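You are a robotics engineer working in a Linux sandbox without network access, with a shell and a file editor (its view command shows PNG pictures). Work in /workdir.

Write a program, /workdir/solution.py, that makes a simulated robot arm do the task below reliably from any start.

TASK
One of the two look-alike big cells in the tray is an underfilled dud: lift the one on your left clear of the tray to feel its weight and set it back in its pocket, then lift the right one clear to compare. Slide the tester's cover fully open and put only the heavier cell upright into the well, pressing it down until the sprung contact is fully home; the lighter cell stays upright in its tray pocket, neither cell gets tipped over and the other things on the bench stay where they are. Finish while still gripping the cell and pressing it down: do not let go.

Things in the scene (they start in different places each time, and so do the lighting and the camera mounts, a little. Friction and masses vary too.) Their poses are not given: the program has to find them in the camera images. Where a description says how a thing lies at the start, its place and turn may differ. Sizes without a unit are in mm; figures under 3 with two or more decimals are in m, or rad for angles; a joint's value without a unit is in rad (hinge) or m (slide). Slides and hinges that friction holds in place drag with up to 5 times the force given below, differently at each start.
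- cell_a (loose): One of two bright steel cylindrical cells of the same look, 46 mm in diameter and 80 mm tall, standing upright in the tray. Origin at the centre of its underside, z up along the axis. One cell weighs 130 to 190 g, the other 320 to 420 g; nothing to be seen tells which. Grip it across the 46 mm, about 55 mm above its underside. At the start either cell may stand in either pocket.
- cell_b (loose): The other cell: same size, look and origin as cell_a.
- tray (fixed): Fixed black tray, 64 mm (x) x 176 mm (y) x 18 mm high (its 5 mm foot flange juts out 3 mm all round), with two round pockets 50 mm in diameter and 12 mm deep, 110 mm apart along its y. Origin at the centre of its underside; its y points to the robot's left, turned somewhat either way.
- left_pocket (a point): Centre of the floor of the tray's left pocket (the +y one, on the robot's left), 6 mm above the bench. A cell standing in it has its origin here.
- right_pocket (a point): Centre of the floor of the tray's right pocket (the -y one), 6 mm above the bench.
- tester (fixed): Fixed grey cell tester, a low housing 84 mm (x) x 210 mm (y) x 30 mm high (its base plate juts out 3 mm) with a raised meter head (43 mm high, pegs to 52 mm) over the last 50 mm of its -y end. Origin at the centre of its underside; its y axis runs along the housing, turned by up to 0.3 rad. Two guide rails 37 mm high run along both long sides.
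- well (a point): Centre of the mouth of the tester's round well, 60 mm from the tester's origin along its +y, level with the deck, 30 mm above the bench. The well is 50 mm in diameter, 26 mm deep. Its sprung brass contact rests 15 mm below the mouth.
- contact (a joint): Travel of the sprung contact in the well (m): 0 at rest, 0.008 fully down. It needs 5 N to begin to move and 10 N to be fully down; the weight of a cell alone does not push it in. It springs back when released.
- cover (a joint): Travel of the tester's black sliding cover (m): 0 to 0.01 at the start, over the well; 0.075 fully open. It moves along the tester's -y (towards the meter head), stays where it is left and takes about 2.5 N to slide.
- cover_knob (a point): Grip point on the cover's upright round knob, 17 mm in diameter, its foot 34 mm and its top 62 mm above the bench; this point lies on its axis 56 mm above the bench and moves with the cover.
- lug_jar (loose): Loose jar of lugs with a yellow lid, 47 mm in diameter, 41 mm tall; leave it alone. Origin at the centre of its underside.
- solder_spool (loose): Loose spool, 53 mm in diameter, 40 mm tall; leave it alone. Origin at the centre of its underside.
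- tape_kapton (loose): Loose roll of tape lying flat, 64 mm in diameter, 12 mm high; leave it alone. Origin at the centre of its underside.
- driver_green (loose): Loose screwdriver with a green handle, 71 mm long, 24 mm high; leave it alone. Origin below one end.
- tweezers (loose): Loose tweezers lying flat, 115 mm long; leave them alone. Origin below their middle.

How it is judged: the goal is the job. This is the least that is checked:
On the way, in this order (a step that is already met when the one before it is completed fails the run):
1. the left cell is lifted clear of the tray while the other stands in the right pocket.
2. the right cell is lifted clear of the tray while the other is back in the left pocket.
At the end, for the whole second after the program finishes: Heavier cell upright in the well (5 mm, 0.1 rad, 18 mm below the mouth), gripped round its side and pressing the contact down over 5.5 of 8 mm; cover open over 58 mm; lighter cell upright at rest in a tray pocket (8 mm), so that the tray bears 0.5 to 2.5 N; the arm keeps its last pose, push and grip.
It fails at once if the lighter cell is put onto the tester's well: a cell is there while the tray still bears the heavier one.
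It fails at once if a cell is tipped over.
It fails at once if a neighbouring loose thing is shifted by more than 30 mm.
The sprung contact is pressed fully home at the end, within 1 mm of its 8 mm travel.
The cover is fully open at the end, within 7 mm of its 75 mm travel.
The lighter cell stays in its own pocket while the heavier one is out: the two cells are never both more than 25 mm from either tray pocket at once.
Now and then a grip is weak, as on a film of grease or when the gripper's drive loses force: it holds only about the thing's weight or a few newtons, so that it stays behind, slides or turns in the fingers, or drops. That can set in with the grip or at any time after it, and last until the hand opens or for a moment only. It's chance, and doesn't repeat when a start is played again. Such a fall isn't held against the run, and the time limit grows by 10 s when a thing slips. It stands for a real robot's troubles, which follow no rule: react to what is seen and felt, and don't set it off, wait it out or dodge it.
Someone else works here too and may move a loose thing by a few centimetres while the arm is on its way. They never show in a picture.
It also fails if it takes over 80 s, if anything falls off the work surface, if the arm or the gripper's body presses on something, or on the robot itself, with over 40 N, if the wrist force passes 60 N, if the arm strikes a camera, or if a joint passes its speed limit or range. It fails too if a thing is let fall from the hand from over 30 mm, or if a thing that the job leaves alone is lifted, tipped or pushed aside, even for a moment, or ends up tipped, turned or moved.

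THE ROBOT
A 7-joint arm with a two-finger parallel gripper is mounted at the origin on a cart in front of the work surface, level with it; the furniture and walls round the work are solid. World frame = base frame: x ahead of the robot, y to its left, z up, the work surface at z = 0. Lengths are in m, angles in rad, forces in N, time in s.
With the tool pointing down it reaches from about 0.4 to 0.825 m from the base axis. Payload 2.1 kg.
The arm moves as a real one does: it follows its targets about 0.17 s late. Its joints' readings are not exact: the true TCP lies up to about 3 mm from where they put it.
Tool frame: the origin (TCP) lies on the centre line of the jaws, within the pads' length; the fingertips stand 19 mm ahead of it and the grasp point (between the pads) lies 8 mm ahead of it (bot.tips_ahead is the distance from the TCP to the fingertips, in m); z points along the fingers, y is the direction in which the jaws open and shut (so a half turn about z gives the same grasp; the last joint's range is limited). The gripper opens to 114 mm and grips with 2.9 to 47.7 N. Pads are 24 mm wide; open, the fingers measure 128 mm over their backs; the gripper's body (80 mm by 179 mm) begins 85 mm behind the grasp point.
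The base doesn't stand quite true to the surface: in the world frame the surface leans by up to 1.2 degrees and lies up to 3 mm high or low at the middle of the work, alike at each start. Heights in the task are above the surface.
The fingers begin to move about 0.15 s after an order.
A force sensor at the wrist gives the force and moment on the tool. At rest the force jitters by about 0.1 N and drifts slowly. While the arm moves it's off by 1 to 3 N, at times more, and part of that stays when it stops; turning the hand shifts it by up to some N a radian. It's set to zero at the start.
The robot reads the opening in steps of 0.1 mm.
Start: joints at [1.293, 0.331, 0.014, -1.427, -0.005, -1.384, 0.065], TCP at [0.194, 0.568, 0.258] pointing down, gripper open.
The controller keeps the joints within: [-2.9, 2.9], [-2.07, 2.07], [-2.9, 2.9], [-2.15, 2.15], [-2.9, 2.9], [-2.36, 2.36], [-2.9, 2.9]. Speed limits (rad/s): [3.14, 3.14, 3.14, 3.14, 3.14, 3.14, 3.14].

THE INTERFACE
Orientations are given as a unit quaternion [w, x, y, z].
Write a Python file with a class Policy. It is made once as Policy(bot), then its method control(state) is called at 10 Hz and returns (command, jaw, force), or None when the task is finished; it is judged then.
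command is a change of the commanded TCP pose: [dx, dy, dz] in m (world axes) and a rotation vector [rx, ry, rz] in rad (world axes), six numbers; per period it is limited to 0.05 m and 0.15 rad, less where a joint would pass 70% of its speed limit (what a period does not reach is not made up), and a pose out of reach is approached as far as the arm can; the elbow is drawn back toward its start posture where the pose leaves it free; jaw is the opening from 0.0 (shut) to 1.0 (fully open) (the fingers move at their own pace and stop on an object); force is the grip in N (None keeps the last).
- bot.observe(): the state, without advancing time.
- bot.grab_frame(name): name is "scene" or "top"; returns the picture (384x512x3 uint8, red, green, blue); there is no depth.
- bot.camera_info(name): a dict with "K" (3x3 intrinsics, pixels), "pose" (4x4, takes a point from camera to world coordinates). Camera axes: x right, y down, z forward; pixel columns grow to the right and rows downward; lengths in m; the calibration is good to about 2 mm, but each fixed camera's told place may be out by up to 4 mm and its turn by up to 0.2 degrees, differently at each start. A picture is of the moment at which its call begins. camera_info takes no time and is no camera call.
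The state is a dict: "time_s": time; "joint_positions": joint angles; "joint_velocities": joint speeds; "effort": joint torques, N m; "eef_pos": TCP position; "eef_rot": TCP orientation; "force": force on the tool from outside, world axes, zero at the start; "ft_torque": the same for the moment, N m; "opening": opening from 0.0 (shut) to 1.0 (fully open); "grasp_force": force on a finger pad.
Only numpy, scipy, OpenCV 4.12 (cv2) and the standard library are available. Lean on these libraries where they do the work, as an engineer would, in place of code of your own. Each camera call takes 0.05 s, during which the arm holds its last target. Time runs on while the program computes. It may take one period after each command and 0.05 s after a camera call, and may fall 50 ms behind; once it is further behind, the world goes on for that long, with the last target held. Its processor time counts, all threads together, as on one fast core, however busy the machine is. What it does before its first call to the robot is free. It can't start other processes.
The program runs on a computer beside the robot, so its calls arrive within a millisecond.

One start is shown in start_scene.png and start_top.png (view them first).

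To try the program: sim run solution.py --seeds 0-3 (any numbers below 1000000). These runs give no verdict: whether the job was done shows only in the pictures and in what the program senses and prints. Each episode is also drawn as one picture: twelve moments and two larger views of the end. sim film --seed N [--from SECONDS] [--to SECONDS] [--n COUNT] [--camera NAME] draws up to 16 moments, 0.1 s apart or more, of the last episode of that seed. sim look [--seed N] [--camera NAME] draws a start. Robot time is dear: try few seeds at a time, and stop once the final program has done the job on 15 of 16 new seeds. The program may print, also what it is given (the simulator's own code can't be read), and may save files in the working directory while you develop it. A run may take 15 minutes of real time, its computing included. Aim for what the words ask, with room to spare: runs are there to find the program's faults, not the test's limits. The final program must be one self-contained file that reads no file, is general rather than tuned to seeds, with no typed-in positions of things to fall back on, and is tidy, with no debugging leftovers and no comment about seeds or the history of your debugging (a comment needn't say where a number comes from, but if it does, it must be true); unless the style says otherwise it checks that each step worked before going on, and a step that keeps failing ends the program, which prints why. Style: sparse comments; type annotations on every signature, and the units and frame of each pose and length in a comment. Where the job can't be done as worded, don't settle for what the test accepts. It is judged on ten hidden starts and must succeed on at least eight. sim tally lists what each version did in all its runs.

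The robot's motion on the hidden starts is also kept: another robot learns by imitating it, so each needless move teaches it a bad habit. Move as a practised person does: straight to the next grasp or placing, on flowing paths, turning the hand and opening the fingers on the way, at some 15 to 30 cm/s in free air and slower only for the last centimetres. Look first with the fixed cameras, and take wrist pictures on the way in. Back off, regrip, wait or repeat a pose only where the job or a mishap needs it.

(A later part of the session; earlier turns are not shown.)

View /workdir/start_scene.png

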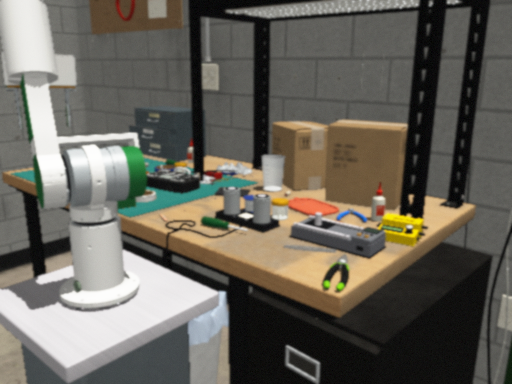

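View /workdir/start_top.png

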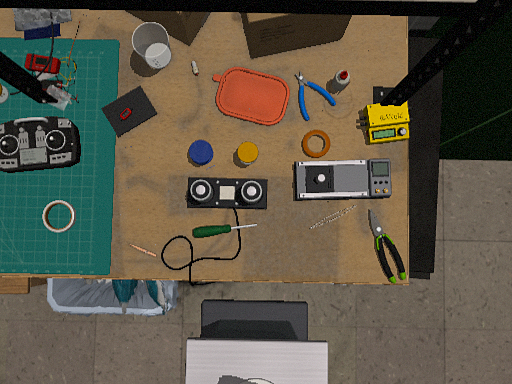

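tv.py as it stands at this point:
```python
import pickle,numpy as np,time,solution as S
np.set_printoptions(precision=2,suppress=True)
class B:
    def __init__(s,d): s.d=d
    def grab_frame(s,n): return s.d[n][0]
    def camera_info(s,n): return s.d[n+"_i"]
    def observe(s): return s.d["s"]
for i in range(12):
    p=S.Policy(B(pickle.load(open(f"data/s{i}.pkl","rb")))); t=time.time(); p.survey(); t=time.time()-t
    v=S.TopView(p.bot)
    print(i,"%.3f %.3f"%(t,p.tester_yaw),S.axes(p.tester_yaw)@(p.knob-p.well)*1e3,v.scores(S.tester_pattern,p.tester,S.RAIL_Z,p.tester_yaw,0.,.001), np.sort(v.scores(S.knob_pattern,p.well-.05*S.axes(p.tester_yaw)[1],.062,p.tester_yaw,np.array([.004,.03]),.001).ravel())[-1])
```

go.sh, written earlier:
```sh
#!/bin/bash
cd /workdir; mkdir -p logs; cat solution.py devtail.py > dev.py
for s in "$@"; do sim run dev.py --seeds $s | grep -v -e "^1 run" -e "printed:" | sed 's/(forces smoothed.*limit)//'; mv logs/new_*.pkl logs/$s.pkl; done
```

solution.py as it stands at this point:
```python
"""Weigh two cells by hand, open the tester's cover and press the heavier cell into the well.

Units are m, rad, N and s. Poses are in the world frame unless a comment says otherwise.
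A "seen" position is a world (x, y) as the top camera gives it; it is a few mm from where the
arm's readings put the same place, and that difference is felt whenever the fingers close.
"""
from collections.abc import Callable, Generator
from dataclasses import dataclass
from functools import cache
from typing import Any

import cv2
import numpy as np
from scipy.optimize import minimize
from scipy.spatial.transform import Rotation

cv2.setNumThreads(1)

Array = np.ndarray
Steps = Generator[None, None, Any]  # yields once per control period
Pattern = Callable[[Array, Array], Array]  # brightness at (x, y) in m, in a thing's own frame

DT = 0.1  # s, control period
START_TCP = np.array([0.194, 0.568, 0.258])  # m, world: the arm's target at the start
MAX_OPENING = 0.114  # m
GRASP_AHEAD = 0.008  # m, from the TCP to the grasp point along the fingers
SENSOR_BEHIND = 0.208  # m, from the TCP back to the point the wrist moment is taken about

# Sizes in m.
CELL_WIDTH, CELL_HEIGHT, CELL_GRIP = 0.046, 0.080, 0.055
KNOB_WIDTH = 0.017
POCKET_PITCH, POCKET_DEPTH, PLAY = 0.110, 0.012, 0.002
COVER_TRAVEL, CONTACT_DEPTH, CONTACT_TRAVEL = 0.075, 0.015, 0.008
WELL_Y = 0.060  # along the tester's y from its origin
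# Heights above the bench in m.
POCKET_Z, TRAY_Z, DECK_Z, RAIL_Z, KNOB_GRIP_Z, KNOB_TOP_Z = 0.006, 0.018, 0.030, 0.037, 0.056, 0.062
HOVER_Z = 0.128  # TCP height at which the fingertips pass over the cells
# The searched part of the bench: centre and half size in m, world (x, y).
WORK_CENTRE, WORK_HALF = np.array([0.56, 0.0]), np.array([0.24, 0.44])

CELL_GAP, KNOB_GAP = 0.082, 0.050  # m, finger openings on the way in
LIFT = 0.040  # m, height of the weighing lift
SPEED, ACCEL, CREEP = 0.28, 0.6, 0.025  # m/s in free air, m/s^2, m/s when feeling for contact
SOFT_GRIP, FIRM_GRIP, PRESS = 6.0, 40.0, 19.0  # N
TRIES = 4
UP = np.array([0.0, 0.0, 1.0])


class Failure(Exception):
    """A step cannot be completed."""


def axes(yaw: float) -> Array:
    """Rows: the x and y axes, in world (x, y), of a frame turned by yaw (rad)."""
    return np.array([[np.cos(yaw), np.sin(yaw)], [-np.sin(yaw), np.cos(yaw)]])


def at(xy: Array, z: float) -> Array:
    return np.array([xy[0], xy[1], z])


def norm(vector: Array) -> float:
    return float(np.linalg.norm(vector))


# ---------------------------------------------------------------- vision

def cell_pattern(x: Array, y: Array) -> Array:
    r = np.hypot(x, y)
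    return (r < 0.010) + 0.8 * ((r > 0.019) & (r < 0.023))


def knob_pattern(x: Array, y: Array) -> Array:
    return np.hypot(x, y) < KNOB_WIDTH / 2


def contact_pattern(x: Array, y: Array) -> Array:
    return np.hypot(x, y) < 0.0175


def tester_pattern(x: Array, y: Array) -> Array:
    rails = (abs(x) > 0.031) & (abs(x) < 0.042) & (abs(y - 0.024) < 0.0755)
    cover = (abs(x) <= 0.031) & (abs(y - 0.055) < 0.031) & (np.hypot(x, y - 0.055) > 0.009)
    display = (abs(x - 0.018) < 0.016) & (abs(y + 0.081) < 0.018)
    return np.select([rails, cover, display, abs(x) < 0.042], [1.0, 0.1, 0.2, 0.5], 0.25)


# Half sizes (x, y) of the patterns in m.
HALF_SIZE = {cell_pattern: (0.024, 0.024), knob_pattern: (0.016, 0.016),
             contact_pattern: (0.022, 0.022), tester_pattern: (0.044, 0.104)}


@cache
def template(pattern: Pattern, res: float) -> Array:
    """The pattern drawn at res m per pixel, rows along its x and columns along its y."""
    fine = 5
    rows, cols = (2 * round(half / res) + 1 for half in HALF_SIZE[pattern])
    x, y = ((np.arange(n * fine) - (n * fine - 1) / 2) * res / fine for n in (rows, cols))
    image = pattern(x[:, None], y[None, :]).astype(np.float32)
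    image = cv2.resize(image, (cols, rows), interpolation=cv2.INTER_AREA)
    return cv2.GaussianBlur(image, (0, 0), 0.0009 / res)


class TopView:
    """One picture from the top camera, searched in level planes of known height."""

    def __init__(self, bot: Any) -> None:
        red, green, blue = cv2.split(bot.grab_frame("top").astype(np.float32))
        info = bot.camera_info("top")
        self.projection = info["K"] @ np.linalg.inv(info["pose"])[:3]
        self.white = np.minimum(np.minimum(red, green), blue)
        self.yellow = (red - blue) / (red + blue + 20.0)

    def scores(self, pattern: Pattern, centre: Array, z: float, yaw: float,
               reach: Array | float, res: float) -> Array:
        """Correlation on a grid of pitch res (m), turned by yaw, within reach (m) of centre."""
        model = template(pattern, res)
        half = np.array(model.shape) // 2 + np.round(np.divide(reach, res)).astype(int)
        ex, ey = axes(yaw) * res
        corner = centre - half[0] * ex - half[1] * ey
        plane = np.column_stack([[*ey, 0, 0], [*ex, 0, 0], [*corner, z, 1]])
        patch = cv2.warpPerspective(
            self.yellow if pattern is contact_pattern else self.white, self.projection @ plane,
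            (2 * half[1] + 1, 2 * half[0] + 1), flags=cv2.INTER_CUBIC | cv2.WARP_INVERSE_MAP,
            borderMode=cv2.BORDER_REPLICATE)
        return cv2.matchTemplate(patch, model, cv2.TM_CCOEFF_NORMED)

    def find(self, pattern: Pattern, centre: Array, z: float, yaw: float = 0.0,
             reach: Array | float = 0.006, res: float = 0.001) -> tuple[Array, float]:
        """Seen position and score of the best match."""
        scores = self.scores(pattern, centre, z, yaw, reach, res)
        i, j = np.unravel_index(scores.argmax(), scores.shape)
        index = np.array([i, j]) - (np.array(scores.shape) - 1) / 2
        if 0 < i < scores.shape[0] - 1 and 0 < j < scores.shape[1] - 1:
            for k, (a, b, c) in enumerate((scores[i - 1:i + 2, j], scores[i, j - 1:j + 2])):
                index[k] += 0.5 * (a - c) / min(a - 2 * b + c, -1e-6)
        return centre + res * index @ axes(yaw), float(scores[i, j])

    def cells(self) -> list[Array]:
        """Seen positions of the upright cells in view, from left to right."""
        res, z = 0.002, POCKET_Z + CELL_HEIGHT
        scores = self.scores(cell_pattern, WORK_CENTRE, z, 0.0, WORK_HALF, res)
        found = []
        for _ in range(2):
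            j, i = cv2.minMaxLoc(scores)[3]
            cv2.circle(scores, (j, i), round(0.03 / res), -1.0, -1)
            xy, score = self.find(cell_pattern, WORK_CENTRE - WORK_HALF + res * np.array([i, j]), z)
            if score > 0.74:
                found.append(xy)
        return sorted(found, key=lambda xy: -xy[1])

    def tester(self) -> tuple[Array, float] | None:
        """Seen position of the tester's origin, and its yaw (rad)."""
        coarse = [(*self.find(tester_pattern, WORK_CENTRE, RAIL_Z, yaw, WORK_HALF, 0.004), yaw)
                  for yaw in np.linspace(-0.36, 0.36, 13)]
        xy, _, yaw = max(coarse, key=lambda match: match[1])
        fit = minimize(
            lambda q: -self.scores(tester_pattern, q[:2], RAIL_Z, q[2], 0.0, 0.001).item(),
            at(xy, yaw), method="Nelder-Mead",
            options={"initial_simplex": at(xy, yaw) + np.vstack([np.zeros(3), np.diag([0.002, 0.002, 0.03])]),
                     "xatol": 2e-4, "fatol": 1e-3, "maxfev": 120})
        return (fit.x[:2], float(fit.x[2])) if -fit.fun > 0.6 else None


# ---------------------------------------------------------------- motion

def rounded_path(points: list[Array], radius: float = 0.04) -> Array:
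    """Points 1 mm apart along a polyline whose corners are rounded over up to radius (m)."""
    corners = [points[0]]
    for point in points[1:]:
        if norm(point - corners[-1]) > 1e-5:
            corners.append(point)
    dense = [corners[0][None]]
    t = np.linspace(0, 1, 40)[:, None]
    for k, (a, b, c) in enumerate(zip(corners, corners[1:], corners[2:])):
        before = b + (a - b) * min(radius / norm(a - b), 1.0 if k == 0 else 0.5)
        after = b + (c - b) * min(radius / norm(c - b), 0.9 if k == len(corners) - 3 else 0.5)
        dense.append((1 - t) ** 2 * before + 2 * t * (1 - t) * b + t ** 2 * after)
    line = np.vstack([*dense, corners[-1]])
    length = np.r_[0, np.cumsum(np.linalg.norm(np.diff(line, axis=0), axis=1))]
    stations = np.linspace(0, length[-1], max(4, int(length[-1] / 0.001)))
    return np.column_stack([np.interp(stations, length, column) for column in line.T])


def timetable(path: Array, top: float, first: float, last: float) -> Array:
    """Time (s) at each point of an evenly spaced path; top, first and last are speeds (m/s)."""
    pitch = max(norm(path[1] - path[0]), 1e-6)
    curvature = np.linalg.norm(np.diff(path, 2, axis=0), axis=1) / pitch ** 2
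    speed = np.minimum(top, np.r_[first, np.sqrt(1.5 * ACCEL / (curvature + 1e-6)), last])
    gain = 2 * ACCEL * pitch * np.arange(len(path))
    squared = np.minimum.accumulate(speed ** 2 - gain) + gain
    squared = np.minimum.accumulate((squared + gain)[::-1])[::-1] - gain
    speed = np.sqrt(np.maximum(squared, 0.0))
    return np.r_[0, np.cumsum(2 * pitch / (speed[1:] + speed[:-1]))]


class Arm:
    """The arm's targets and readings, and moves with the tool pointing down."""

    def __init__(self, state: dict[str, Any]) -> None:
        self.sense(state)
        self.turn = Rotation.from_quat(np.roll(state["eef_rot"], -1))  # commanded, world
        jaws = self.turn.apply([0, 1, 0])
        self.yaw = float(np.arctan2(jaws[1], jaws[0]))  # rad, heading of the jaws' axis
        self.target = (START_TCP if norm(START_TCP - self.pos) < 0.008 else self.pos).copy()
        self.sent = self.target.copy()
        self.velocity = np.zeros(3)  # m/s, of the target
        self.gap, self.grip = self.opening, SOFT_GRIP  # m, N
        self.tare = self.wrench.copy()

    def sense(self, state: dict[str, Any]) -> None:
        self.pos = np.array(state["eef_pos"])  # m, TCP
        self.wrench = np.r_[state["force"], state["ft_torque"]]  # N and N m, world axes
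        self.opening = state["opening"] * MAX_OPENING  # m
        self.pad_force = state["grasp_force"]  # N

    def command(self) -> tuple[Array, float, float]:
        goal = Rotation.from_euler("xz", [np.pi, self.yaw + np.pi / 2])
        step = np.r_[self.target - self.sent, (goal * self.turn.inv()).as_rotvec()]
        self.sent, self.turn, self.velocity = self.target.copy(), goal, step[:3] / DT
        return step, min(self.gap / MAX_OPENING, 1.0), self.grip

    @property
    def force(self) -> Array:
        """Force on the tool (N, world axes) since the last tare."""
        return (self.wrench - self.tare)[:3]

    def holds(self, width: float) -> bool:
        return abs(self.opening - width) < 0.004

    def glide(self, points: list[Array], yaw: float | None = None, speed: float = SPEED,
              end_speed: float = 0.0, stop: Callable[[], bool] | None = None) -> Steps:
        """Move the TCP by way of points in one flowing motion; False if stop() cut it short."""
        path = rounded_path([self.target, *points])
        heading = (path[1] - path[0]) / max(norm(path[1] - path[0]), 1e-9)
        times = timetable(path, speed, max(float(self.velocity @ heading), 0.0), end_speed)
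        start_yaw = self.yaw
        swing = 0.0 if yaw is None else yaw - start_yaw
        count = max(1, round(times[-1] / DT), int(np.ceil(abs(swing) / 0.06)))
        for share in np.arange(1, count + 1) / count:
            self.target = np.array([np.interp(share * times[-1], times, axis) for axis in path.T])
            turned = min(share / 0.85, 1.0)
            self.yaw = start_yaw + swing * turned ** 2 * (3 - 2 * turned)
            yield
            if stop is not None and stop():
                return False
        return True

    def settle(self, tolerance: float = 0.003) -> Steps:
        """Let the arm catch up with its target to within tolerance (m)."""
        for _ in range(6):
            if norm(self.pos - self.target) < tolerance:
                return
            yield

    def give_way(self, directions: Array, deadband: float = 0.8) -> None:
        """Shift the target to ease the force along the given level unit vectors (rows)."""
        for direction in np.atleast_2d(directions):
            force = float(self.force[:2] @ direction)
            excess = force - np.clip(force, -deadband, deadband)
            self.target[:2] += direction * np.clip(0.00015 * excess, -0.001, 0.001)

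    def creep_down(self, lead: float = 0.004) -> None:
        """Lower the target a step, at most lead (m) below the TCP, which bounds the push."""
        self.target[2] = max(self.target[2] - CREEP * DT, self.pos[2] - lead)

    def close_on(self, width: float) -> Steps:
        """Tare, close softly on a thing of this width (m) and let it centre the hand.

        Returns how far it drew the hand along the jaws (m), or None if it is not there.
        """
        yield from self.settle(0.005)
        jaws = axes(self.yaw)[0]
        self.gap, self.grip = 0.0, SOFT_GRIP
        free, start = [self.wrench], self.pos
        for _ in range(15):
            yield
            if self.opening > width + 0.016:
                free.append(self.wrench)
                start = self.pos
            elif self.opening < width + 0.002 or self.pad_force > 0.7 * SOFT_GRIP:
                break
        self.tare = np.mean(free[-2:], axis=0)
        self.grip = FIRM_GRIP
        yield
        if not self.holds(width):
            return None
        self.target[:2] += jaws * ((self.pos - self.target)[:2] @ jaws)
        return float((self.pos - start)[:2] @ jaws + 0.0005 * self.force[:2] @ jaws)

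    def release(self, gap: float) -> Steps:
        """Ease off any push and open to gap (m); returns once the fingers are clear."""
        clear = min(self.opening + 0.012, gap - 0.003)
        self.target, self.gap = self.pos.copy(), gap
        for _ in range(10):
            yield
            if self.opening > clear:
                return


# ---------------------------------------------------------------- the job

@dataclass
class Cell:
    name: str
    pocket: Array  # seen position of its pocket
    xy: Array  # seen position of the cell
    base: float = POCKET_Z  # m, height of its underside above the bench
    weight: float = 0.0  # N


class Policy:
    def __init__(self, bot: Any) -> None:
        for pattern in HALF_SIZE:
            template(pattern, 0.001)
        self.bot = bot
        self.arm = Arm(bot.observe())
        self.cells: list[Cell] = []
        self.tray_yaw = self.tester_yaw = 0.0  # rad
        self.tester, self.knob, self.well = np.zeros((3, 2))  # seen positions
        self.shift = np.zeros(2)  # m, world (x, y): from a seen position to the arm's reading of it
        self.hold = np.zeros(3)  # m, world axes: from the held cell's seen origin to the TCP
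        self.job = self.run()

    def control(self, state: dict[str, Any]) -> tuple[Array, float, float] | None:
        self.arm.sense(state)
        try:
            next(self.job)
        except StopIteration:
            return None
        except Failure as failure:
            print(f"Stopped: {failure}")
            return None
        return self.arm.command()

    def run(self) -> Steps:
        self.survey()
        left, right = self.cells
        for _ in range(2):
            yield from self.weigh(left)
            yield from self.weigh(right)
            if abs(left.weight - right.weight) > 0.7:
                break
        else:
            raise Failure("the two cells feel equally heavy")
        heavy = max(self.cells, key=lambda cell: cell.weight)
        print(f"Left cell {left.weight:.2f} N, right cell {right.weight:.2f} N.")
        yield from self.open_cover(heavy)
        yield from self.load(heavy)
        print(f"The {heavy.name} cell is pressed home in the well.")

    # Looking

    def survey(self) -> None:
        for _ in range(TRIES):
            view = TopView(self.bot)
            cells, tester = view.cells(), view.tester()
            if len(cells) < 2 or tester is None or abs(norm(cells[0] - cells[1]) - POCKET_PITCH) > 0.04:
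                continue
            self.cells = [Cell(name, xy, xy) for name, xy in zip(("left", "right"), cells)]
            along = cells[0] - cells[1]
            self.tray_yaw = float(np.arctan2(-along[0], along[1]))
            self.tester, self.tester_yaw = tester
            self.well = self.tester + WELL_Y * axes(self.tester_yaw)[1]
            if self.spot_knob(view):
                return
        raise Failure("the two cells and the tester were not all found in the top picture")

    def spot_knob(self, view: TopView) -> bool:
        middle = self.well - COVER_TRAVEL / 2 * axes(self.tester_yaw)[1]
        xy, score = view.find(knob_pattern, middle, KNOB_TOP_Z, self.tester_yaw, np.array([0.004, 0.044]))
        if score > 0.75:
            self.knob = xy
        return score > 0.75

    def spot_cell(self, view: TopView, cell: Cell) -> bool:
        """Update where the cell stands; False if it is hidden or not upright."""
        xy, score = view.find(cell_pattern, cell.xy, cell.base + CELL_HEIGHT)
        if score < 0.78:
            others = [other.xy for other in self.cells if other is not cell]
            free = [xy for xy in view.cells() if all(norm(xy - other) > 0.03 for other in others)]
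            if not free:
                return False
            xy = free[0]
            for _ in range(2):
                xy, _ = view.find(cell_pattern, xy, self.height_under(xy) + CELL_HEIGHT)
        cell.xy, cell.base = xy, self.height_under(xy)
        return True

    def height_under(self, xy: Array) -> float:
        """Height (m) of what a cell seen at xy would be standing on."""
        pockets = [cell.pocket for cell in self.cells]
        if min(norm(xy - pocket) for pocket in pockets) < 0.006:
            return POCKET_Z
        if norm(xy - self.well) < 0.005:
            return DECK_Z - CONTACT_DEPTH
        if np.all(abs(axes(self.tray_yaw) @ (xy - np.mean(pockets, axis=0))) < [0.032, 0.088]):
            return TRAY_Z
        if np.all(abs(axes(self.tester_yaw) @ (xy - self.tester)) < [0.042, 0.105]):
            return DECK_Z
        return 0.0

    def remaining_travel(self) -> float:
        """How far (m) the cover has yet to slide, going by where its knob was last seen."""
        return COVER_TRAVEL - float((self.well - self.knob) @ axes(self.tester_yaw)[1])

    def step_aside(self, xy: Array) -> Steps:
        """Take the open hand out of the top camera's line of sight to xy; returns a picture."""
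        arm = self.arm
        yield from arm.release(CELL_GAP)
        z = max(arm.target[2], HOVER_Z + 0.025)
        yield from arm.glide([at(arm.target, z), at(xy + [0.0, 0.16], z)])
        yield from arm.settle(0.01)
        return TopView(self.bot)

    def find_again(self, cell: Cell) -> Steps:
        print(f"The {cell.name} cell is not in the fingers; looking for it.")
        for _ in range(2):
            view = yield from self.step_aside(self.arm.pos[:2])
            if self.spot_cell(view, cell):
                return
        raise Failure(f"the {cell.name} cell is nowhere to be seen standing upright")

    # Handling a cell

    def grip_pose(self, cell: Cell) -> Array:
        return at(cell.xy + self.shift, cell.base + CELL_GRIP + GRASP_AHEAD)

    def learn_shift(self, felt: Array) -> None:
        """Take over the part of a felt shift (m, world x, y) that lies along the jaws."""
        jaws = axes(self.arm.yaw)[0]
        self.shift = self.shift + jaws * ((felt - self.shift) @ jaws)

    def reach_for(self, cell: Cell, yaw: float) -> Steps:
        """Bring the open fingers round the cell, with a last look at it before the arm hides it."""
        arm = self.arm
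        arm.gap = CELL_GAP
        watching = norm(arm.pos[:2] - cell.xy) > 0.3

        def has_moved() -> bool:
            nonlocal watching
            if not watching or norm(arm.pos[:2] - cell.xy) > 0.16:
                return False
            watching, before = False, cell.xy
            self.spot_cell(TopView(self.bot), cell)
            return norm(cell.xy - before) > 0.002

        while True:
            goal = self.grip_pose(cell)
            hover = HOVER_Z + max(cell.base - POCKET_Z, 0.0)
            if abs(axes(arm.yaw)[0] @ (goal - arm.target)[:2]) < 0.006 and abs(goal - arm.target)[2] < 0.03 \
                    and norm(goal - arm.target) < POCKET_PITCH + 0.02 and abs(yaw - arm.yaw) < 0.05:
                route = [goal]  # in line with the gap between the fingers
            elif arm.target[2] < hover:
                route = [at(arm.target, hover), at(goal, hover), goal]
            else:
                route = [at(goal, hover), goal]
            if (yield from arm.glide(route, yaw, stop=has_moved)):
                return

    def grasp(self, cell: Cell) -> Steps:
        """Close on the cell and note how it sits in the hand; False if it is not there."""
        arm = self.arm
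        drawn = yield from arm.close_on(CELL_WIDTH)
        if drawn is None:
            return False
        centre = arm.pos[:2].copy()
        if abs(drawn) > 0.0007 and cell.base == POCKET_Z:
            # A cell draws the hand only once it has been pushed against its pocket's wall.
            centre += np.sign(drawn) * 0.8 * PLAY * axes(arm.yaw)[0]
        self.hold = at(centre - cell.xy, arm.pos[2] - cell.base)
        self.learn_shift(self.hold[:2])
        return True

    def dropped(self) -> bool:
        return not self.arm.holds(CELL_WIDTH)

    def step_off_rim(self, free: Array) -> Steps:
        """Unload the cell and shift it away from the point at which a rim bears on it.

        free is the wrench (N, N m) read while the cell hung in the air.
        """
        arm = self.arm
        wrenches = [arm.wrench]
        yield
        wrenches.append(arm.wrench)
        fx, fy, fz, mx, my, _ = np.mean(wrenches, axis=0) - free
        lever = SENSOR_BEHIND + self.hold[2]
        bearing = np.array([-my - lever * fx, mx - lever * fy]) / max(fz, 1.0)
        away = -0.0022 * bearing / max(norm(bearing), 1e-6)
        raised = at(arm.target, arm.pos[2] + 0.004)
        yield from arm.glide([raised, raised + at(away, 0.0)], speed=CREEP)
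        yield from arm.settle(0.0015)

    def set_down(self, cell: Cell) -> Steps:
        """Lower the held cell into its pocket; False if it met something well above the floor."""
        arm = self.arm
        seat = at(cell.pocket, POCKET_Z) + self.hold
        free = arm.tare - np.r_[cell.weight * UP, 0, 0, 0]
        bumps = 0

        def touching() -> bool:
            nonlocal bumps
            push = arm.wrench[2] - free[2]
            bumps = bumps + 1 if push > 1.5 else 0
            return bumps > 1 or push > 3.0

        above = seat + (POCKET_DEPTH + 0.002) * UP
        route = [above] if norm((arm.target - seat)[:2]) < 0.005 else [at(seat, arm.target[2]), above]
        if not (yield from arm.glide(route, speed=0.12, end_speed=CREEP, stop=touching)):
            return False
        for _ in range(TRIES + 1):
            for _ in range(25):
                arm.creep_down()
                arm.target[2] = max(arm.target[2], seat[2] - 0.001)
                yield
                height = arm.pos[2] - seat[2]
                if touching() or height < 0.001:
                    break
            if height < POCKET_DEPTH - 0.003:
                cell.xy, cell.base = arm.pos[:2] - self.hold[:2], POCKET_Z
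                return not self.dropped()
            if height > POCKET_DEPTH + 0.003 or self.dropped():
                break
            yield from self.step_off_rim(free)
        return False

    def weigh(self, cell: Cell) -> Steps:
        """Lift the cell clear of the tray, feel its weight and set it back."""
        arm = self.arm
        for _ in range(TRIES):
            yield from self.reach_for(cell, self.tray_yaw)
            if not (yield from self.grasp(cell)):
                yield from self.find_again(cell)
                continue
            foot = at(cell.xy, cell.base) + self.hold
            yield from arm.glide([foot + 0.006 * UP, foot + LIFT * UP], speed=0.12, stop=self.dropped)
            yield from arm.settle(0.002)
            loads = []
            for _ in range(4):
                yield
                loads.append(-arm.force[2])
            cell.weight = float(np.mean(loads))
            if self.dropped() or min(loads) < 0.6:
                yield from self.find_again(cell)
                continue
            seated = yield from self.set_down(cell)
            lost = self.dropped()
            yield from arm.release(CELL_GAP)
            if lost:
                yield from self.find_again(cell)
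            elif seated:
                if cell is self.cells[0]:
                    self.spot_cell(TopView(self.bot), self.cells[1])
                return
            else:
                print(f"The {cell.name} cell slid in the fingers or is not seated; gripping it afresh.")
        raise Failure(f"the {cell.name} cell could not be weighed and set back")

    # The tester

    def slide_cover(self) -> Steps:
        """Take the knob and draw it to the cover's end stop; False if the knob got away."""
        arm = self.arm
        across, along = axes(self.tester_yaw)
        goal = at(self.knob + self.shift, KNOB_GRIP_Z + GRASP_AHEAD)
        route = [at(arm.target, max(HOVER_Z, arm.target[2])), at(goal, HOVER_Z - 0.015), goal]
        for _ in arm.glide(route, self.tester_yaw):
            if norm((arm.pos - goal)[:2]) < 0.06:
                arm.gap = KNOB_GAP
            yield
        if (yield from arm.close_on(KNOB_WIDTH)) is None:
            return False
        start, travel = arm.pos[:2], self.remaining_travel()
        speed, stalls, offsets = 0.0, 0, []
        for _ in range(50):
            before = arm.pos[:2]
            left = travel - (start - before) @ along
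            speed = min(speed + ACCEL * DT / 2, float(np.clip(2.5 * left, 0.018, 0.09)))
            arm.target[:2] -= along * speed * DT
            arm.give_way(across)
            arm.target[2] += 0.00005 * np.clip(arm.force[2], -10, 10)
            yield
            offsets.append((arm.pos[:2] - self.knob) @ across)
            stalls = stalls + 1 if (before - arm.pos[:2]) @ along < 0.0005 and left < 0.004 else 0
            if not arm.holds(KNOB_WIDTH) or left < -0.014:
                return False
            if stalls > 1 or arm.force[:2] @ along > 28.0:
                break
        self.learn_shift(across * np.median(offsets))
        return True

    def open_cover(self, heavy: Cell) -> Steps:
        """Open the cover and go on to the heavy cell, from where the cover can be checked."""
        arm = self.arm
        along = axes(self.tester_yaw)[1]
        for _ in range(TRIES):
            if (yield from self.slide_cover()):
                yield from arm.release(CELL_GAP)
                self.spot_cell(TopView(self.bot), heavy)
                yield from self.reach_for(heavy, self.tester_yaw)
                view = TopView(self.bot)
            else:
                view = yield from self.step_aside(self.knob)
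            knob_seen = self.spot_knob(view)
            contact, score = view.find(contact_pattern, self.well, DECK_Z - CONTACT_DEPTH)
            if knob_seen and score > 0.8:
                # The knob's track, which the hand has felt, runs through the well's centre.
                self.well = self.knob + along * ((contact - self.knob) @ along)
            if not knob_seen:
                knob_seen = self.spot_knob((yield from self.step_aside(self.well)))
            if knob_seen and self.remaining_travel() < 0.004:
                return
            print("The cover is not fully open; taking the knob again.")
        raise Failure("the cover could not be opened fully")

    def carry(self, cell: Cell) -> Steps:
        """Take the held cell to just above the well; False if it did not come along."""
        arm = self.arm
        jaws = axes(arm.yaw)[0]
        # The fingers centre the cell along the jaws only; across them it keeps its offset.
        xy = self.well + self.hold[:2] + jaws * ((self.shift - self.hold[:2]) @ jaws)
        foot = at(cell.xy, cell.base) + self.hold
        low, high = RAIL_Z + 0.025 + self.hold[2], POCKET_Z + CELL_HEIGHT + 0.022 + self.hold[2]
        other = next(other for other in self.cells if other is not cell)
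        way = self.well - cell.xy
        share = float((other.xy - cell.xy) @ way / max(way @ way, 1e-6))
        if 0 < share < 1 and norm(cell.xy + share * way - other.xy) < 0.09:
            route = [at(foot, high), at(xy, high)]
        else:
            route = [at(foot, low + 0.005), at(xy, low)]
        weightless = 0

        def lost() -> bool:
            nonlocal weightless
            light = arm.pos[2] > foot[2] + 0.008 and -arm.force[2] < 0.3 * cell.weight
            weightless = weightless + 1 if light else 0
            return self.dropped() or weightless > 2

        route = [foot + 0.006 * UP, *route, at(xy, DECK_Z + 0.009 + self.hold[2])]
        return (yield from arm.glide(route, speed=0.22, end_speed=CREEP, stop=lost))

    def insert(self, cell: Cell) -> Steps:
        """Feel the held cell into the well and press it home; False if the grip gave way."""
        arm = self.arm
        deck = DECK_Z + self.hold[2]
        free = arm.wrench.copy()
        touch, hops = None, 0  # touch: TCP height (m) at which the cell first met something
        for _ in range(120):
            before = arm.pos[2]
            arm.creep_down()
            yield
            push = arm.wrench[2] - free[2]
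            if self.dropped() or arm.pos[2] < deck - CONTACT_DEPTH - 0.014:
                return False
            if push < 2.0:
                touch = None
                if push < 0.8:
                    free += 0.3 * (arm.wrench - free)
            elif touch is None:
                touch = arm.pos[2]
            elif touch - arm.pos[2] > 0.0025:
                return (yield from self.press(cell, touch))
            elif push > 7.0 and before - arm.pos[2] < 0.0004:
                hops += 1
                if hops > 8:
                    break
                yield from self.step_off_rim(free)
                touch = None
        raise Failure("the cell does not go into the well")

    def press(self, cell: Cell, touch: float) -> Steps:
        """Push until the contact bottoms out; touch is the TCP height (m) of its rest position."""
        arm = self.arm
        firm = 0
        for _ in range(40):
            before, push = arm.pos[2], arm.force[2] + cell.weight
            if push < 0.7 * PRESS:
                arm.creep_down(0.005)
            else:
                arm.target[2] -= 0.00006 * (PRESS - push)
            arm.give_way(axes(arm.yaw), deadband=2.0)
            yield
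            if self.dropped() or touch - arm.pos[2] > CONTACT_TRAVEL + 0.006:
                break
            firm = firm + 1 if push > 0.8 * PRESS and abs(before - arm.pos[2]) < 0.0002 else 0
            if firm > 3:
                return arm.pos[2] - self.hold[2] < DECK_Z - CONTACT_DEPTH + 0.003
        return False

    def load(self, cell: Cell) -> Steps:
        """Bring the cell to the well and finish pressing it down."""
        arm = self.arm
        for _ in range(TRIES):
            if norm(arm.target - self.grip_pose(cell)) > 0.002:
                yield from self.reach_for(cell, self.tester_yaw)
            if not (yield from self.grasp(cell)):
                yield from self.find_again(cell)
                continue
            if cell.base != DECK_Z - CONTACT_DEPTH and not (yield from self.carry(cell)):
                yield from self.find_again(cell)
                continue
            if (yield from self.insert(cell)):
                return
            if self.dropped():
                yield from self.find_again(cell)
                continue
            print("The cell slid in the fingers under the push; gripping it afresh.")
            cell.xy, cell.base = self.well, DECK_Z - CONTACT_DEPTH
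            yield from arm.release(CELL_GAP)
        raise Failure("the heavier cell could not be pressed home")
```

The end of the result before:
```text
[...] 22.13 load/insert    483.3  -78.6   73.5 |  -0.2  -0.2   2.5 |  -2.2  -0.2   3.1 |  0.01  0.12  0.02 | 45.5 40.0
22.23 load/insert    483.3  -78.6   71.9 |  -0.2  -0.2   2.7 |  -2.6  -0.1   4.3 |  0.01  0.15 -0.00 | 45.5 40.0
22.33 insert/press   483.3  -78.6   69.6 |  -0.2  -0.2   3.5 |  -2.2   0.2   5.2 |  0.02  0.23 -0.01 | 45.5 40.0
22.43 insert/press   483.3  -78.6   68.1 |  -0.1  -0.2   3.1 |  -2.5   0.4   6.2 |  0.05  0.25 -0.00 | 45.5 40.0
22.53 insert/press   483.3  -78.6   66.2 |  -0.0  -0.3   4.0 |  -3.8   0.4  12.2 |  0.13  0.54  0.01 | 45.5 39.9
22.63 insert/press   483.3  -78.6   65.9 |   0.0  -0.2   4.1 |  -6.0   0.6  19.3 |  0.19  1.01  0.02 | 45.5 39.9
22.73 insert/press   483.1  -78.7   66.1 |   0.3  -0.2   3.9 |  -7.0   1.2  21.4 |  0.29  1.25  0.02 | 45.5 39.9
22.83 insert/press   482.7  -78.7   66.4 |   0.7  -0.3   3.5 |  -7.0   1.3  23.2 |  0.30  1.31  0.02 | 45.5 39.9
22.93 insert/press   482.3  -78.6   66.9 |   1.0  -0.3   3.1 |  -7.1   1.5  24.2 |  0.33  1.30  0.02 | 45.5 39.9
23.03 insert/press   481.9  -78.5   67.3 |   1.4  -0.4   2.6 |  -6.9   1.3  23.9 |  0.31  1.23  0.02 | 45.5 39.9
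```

```bash
cd /workdir; cat > ed.py <<'E'
import re
s=open("solution.py").read()
def rep(a,b):
    global s
    assert s.count(a)==1,(s.count(a),a); s=s.replace(a,b)
def repfn(name,new):
    global s
    m=re.search(r"    def %s\(.*?(?=\n    def |\n    # [A-Z]|\n\n\n|\Z)"%name,s,re.S); s=s[:m.start()]+new.strip("\n")+("\n" if not s[m.end():].startswith("\n\n\n") else "")+s[m.end():]
E
cat > e1.py <<'E'
exec(open("ed.py").read())
rep("SENSOR_BEHIND = 0.208","SENSOR_BEHIND = 0.200")
rep("""    return np.select([rails, cover, display, abs(x) < 0.042], [1.0, 0.1, 0.2, 0.5], 0.25)
""","""    moving = (abs(x) < 0.030) & (abs(abs(y - 0.055) - 0.031) < 0.008) | (np.hypot(x, y - 0.055) < 0.019)
    return np.select([moving, rails, cover, display, abs(x) < 0.042], [np.nan, 1.0, 0.1, 0.2, 0.5], 0.25)
""")
rep(" & (np.hypot(x, y - 0.055) > 0.009)","")
rep("in a thing's own frame","in a thing's frame; NaN if unknown")
rep('''def template(pattern: Pattern, res: float) -> Array:
    """The pattern drawn at res m per pixel, rows along its x and columns along its y."""''','''def template(pattern: Pattern, res: float) -> tuple[Array, Array | None]:
    """The pattern and its mask at res m per pixel, rows along its x and columns along its y."""''')
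rep("""    return cv2.GaussianBlur(image, (0, 0), 0.0009 / res)
""","""    image = cv2.GaussianBlur(image, (5, 5) if res < 0.0015 else (3, 3), 0.0009 / res)
    known = np.isfinite(image)
    return np.nan_to_num(image), None if known.all() else known.astype(np.float32)
""")
rep("model = template(pattern, res)","model, mask = template(pattern, res)")
rep("return cv2.matchTemplate(patch, model, cv2.TM_CCOEFF_NORMED)","scores = cv2.matchTemplate(patch, model, cv2.TM_CCOEFF_NORMED, mask=mask)\n        return np.where(abs(scores) <= 1.0, scores, np.float32(0.0))")
rep("6.0, 40.0, 19.0","6.0, 40.0, 18.0")
repfn("creep_down",'''
    def creep_down(self, lead: float = 0.004) -> None:
        """Draw the target down to lead (m) below the TCP, which bounds both speed and push."""
        self.target[2] -= np.clip(self.target[2] - self.pos[2] + lead, 0.0, lead / 1.6)
''')
repfn("give_way",'''
    def give_way(self, direction: Array, gain: float) -> None:
        """Shift the target by gain (m/N) to ease the force along a world unit vector."""
        force = float(self.force @ direction)
        self.target += direction * gain * np.clip(force - np.clip(force, -0.8, 0.8), -8.0, 8.0)
''')
rep("""            arm.give_way(across)
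            arm.target[2] += 0.00005 * np.clip(arm.force[2], -10, 10)
""","""            arm.give_way(at(across, 0.0), 0.00015)
            arm.give_way(UP, 0.00005)
""")
repfn("set_down",'''
    def set_down(self, cell: Cell, free: Array) -> Steps:
        """Lower the held cell into its pocket; False if it came to rest well above the floor.

        free is the wrench (N, N m) read while the cell hung in the air.
        """
        arm = self.arm
        seat = at(cell.pocket, POCKET_Z) + self.hold
        above = seat + (POCKET_DEPTH + 0.002) * UP
        route = [above] if norm((arm.target - seat)[:2]) < 0.005 else [at(seat, arm.target[2]), above]
        if not (yield from arm.glide(route, speed=0.1, end_speed=CREEP,
                                     stop=lambda: arm.wrench[2] - free[2] > 2.2 or self.dropped())):
            arm.target[2] = arm.pos[2]
        touch, hops = None, 0  # touch: height (m) above the floor at which the cell met something
        for _ in range(90):
            height = arm.pos[2] - seat[2]
            arm.creep_down(0.004 if height > POCKET_DEPTH - 0.002 else np.clip(height + 0.001, 0.0025, 0.006))
            yield
            height, push = arm.pos[2] - seat[2], arm.wrench[2] - free[2]
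            if self.dropped() or height < -POCKET_DEPTH - 0.003:
                break
            if push < 1.3:
                touch = None
                continue
            confirmed = touch is not None or push > 3.0 or abs(height) < 0.0015
            touch = height if touch is None else touch
            if not confirmed:
                continue
            if touch < POCKET_DEPTH - 0.003:
                cell.xy, cell.base = arm.pos[:2] - self.hold[:2], POCKET_Z
                return True
            if touch > POCKET_DEPTH + 0.003 or hops > TRIES:
                break
            yield from self.step_off_rim(free)
            touch, hops = None, hops + 1
        if norm((arm.pos - seat)[:2]) < 0.008:
            cell.xy, cell.base = cell.pocket, POCKET_Z
        return False

    def let_go(self, cell: Cell) -> Steps:
        if self.dropped():
            yield from self.find_again(cell)
        else:
            yield from self.arm.release(CELL_GAP)
''')
repfn("weigh",'''
    def weigh(self, cell: Cell) -> Steps:
        """Lift the cell clear of the tray, feel its weight and set it back."""
        arm = self.arm
        for _ in range(TRIES):
            yield from self.reach_for(cell, self.tray_yaw)
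            if (yield from self.grasp(cell)):
                foot = at(cell.xy, cell.base) + self.hold
                yield from arm.glide([foot + 0.006 * UP, at(foot, POCKET_Z + LIFT + self.hold[2])],
                                     speed=0.1, stop=self.dropped)
                yield from arm.settle(0.002)
                wrenches = []
                while len(wrenches) < 4 and not self.dropped():
                    yield
                    wrenches.append(arm.wrench)
                if not self.dropped():
                    loads = arm.tare[2] - np.array(wrenches)[:, 2]
                    cell.weight = float(np.mean(loads))
                    seated = yield from self.set_down(cell, np.mean(wrenches, axis=0))
                    if seated and min(loads) > 0.6 and np.ptp(loads) < 1.2:
                        yield from arm.release(CELL_GAP)
                        return
            print(f"The {cell.name} cell was not lifted and set back cleanly; trying again.")
            yield from self.let_go(cell)
        raise Failure(f"the {cell.name} cell could not be weighed and set back")
''')
rep("""            yield from self.weigh(left)
""","""            yield from self.weigh(left)
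            self.spot_cell(TopView(self.bot), right)
""")
rep('''        print(f"The {cell.name} cell is not in the fingers; looking for it.")
''','''        print(f"Looking for the {cell.name} cell, which is not in the fingers.")
''')
repfn("carry",'''
    def carry(self, cell: Cell) -> Steps:
        """Take the held cell to just above the well; False if it did not come along."""
        arm = self.arm
        jaws = axes(arm.yaw)[0]
        # The fingers centre the cell along the jaws only; across them it keeps its offset.
        xy = self.well + self.hold[:2] + jaws * ((self.shift - self.hold[:2]) @ jaws)
        foot = at(cell.xy, cell.base) + self.hold
        other = next(other for other in self.cells if other is not cell)
        way = self.well - cell.xy
        share = float((other.xy - cell.xy) @ way / max(way @ way, 1e-6))
        over_other = 0 < share < 1 and norm(cell.xy + share * way - other.xy) < 0.09
        z = (POCKET_Z + CELL_HEIGHT if over_other else RAIL_Z) + 0.028 + self.hold[2]
        weightless = 0

        def cut_short() -> bool:
            nonlocal weightless
            rising = arm.pos[2] > foot[2] + 0.006 and norm((arm.pos - foot)[:2]) < 0.008
            weightless = weightless + 1 if rising and -arm.force[2] < 0.3 * cell.weight else 0
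            landed = norm(arm.pos[:2] - xy) < 0.008 and arm.force[2] > 2.0
            return self.dropped() or weightless > 1 or landed

        route = [foot + 0.006 * UP, at(foot, z), at(xy, z), at(xy, DECK_Z + 0.008 + self.hold[2])]
        if not (yield from arm.glide(route, speed=0.24, end_speed=CREEP, stop=cut_short)):
            arm.target = at(xy, arm.pos[2]) if norm(arm.pos[:2] - xy) < 0.008 else arm.pos.copy()
        if weightless > 1 and not self.dropped():
            yield from self.set_down(cell, arm.tare - np.r_[cell.weight * UP, 0, 0, 0])
            return False
        return not self.dropped()
''')
rep("""        free = arm.wrench.copy()
""","""        free = arm.tare - np.r_[cell.weight * UP, 0, 0, 0]
""")
rep("""            arm.creep_down()
            yield
            push = arm.wrench[2] - free[2]
            if self.dropped() or arm""","""            arm.creep_down(0.0045 if before > deck - 0.007 else 0.006)
            yield
            push = arm.wrench[2] - free[2]
            if self.dropped() or arm""")
rep("""                if push < 0.8:
                    free += 0.3""","""                if push < 1.2:
                    free += 0.3""")
rep("""            arm.give_way(axes(arm.yaw), deadband=2.0)
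""","")
rep("< DECK_Z - CONTACT_DEPTH + 0.003","< DECK_Z - CONTACT_DEPTH")
repfn("load",'''
    def load(self, cell: Cell) -> Steps:
        """Bring the cell to the well and finish pressing it down."""
        in_well = DECK_Z - CONTACT_DEPTH
        for _ in range(TRIES):
            if norm(self.arm.target - self.grip_pose(cell)) > 0.002:
                yield from self.reach_for(cell, self.tester_yaw)
            if (yield from self.grasp(cell)) and (cell.base == in_well or (yield from self.carry(cell))):
                if (yield from self.insert(cell)):
                    return
                cell.xy, cell.base = self.well, in_well
            print(f"The grip on the {cell.name} cell gave way; trying again.")
            yield from self.let_go(cell)
        raise Failure("the heavier cell could not be pressed home")
''')
open("solution.py","w").write(s)
E
python3 e1.py && python3 tv.py && ./go.sh 1 2 3 4 5 6
```

```text
0 0.301 0.283 [-0.58 -8.27] [[0.88]] 0.32695568
1 0.302 0.082 [-0.69 -2.8 ] [[0.82]] 0.32204008
2 0.336 0.283 [-0.85 -6.75] [[0.87]] 0.31163365
3 0.268 -0.126 [-0.38 -5.88] [[0.81]] 0.3205856
4 0.281 0.279 [-0.35 -8.69] [[0.8]] 0.3192752
5 0.289 -0.066 [-0.15 -5.18] [[0.78]] 0.30825585
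6 0.264 -0.266 [-0.68 -1.43] [[0.82]] 0.31564528
7 0.233 0.299 [-0.41 -7.82] [[0.82]] 0.31698117
8 0.284 -0.146 [-0.36 -5.01] [[0.79]] 0.32492328
9 0.251 -0.110 [-0.69 -6.45] [[0.8]] 0.32397866
10 0.355 -0.213 [-0.72 -7.48] [[0.86]] 0.31989798
11 0.268 0.105 [-0.45 -4.48] [[0.87]] 0.32451844
seed 1: ran (24.59 s, 0.34 s of it while the program computed)
  peaks : {'wrist_N': 24.69, 'joint_speed': 0.29}
    Left cell 3.58 N, right cell 1.89 N.
    The left cell is pressed home in the well.
    hops [] shift [ 3.6 -0.9] cover left 0.0 base z 7.7 F [-5.2  2.4 23.2] xy [ 0.479 -0.101]
seed 1 drawn, picture: /workdir/pics/film_17_1.png
seed 2: ran (22.77 s, 0.38 s of it while the program computed)
  peaks : {'wrist_N': 21.55, 'joint_speed': 0.34}
    Left cell 1.48 N, right cell 4.26 N.
    The right cell is pressed home in the well.
    hops [] shift [-2.5  0.6] cover left 0.6 base z 7.7 F [-5.9  0.6 20.5] xy [0.512 0.006]
seed 2 drawn, picture: /workdir/pics/film_18_2.png
seed 3: ran (22.99 s, 0.29 s of it while the program computed)
  peaks : {'wrist_N': 24.12, 'joint_speed': 0.27}
    Left cell 1.59 N, right cell 3.98 N.
    The right cell is pressed home in the well.
    hops [] shift [-1.4  0. ] cover left -0.3 base z 8.0 F [-5.8  1.7 23.3] xy [ 0.52  -0.114]
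seed 3 drawn, picture: /workdir/pics/film_19_3.png
seed 4: ran (23.31 s, 0.31 s of it while the program computed)
  peaks : {'wrist_N': 24.59, 'joint_speed': 0.26}
    Left cell 1.89 N, right cell 3.33 N.
    The right cell is pressed home in the well.
    hops [] shift [3.  0.1] cover left 0.4 base z 6.5 F [-5.8  1.9 24. ] xy [ 0.473 -0.072]
seed 4 drawn, picture: /workdir/pics/film_20_4.png
seed 5: ran (24.46 s, 0.31 s of it while the program computed)
  peaks : {'wrist_N': 27.83, 'joint_speed': 0.24}
    Left cell 3.51 N, right cell 1.47 N.
    The left cell is pressed home in the well.
    hops [] shift [ 0.8 -0.1] cover left -0.1 base z 5.2 F [-5.4  1.2 27.1] xy [0.422 0.007]
seed 5 drawn, picture: /workdir/pics/film_21_5.png
seed 6: ran (24.15 s, 0.3 s of it while the program computed)
  peaks : {'wrist_N': 22.84, 'joint_speed': 0.24}
    Left cell 4.30 N, right cell 1.63 N.
    The left cell is pressed home in the well.
    hops [] shift [ 0.3 -0.1] cover left -0.3 base z 7.6 F [-5.1  1.4 21.2] xy [ 0.511 -0.079]
seed 6 drawn, picture: /workdir/pics/film_22_6.png
```

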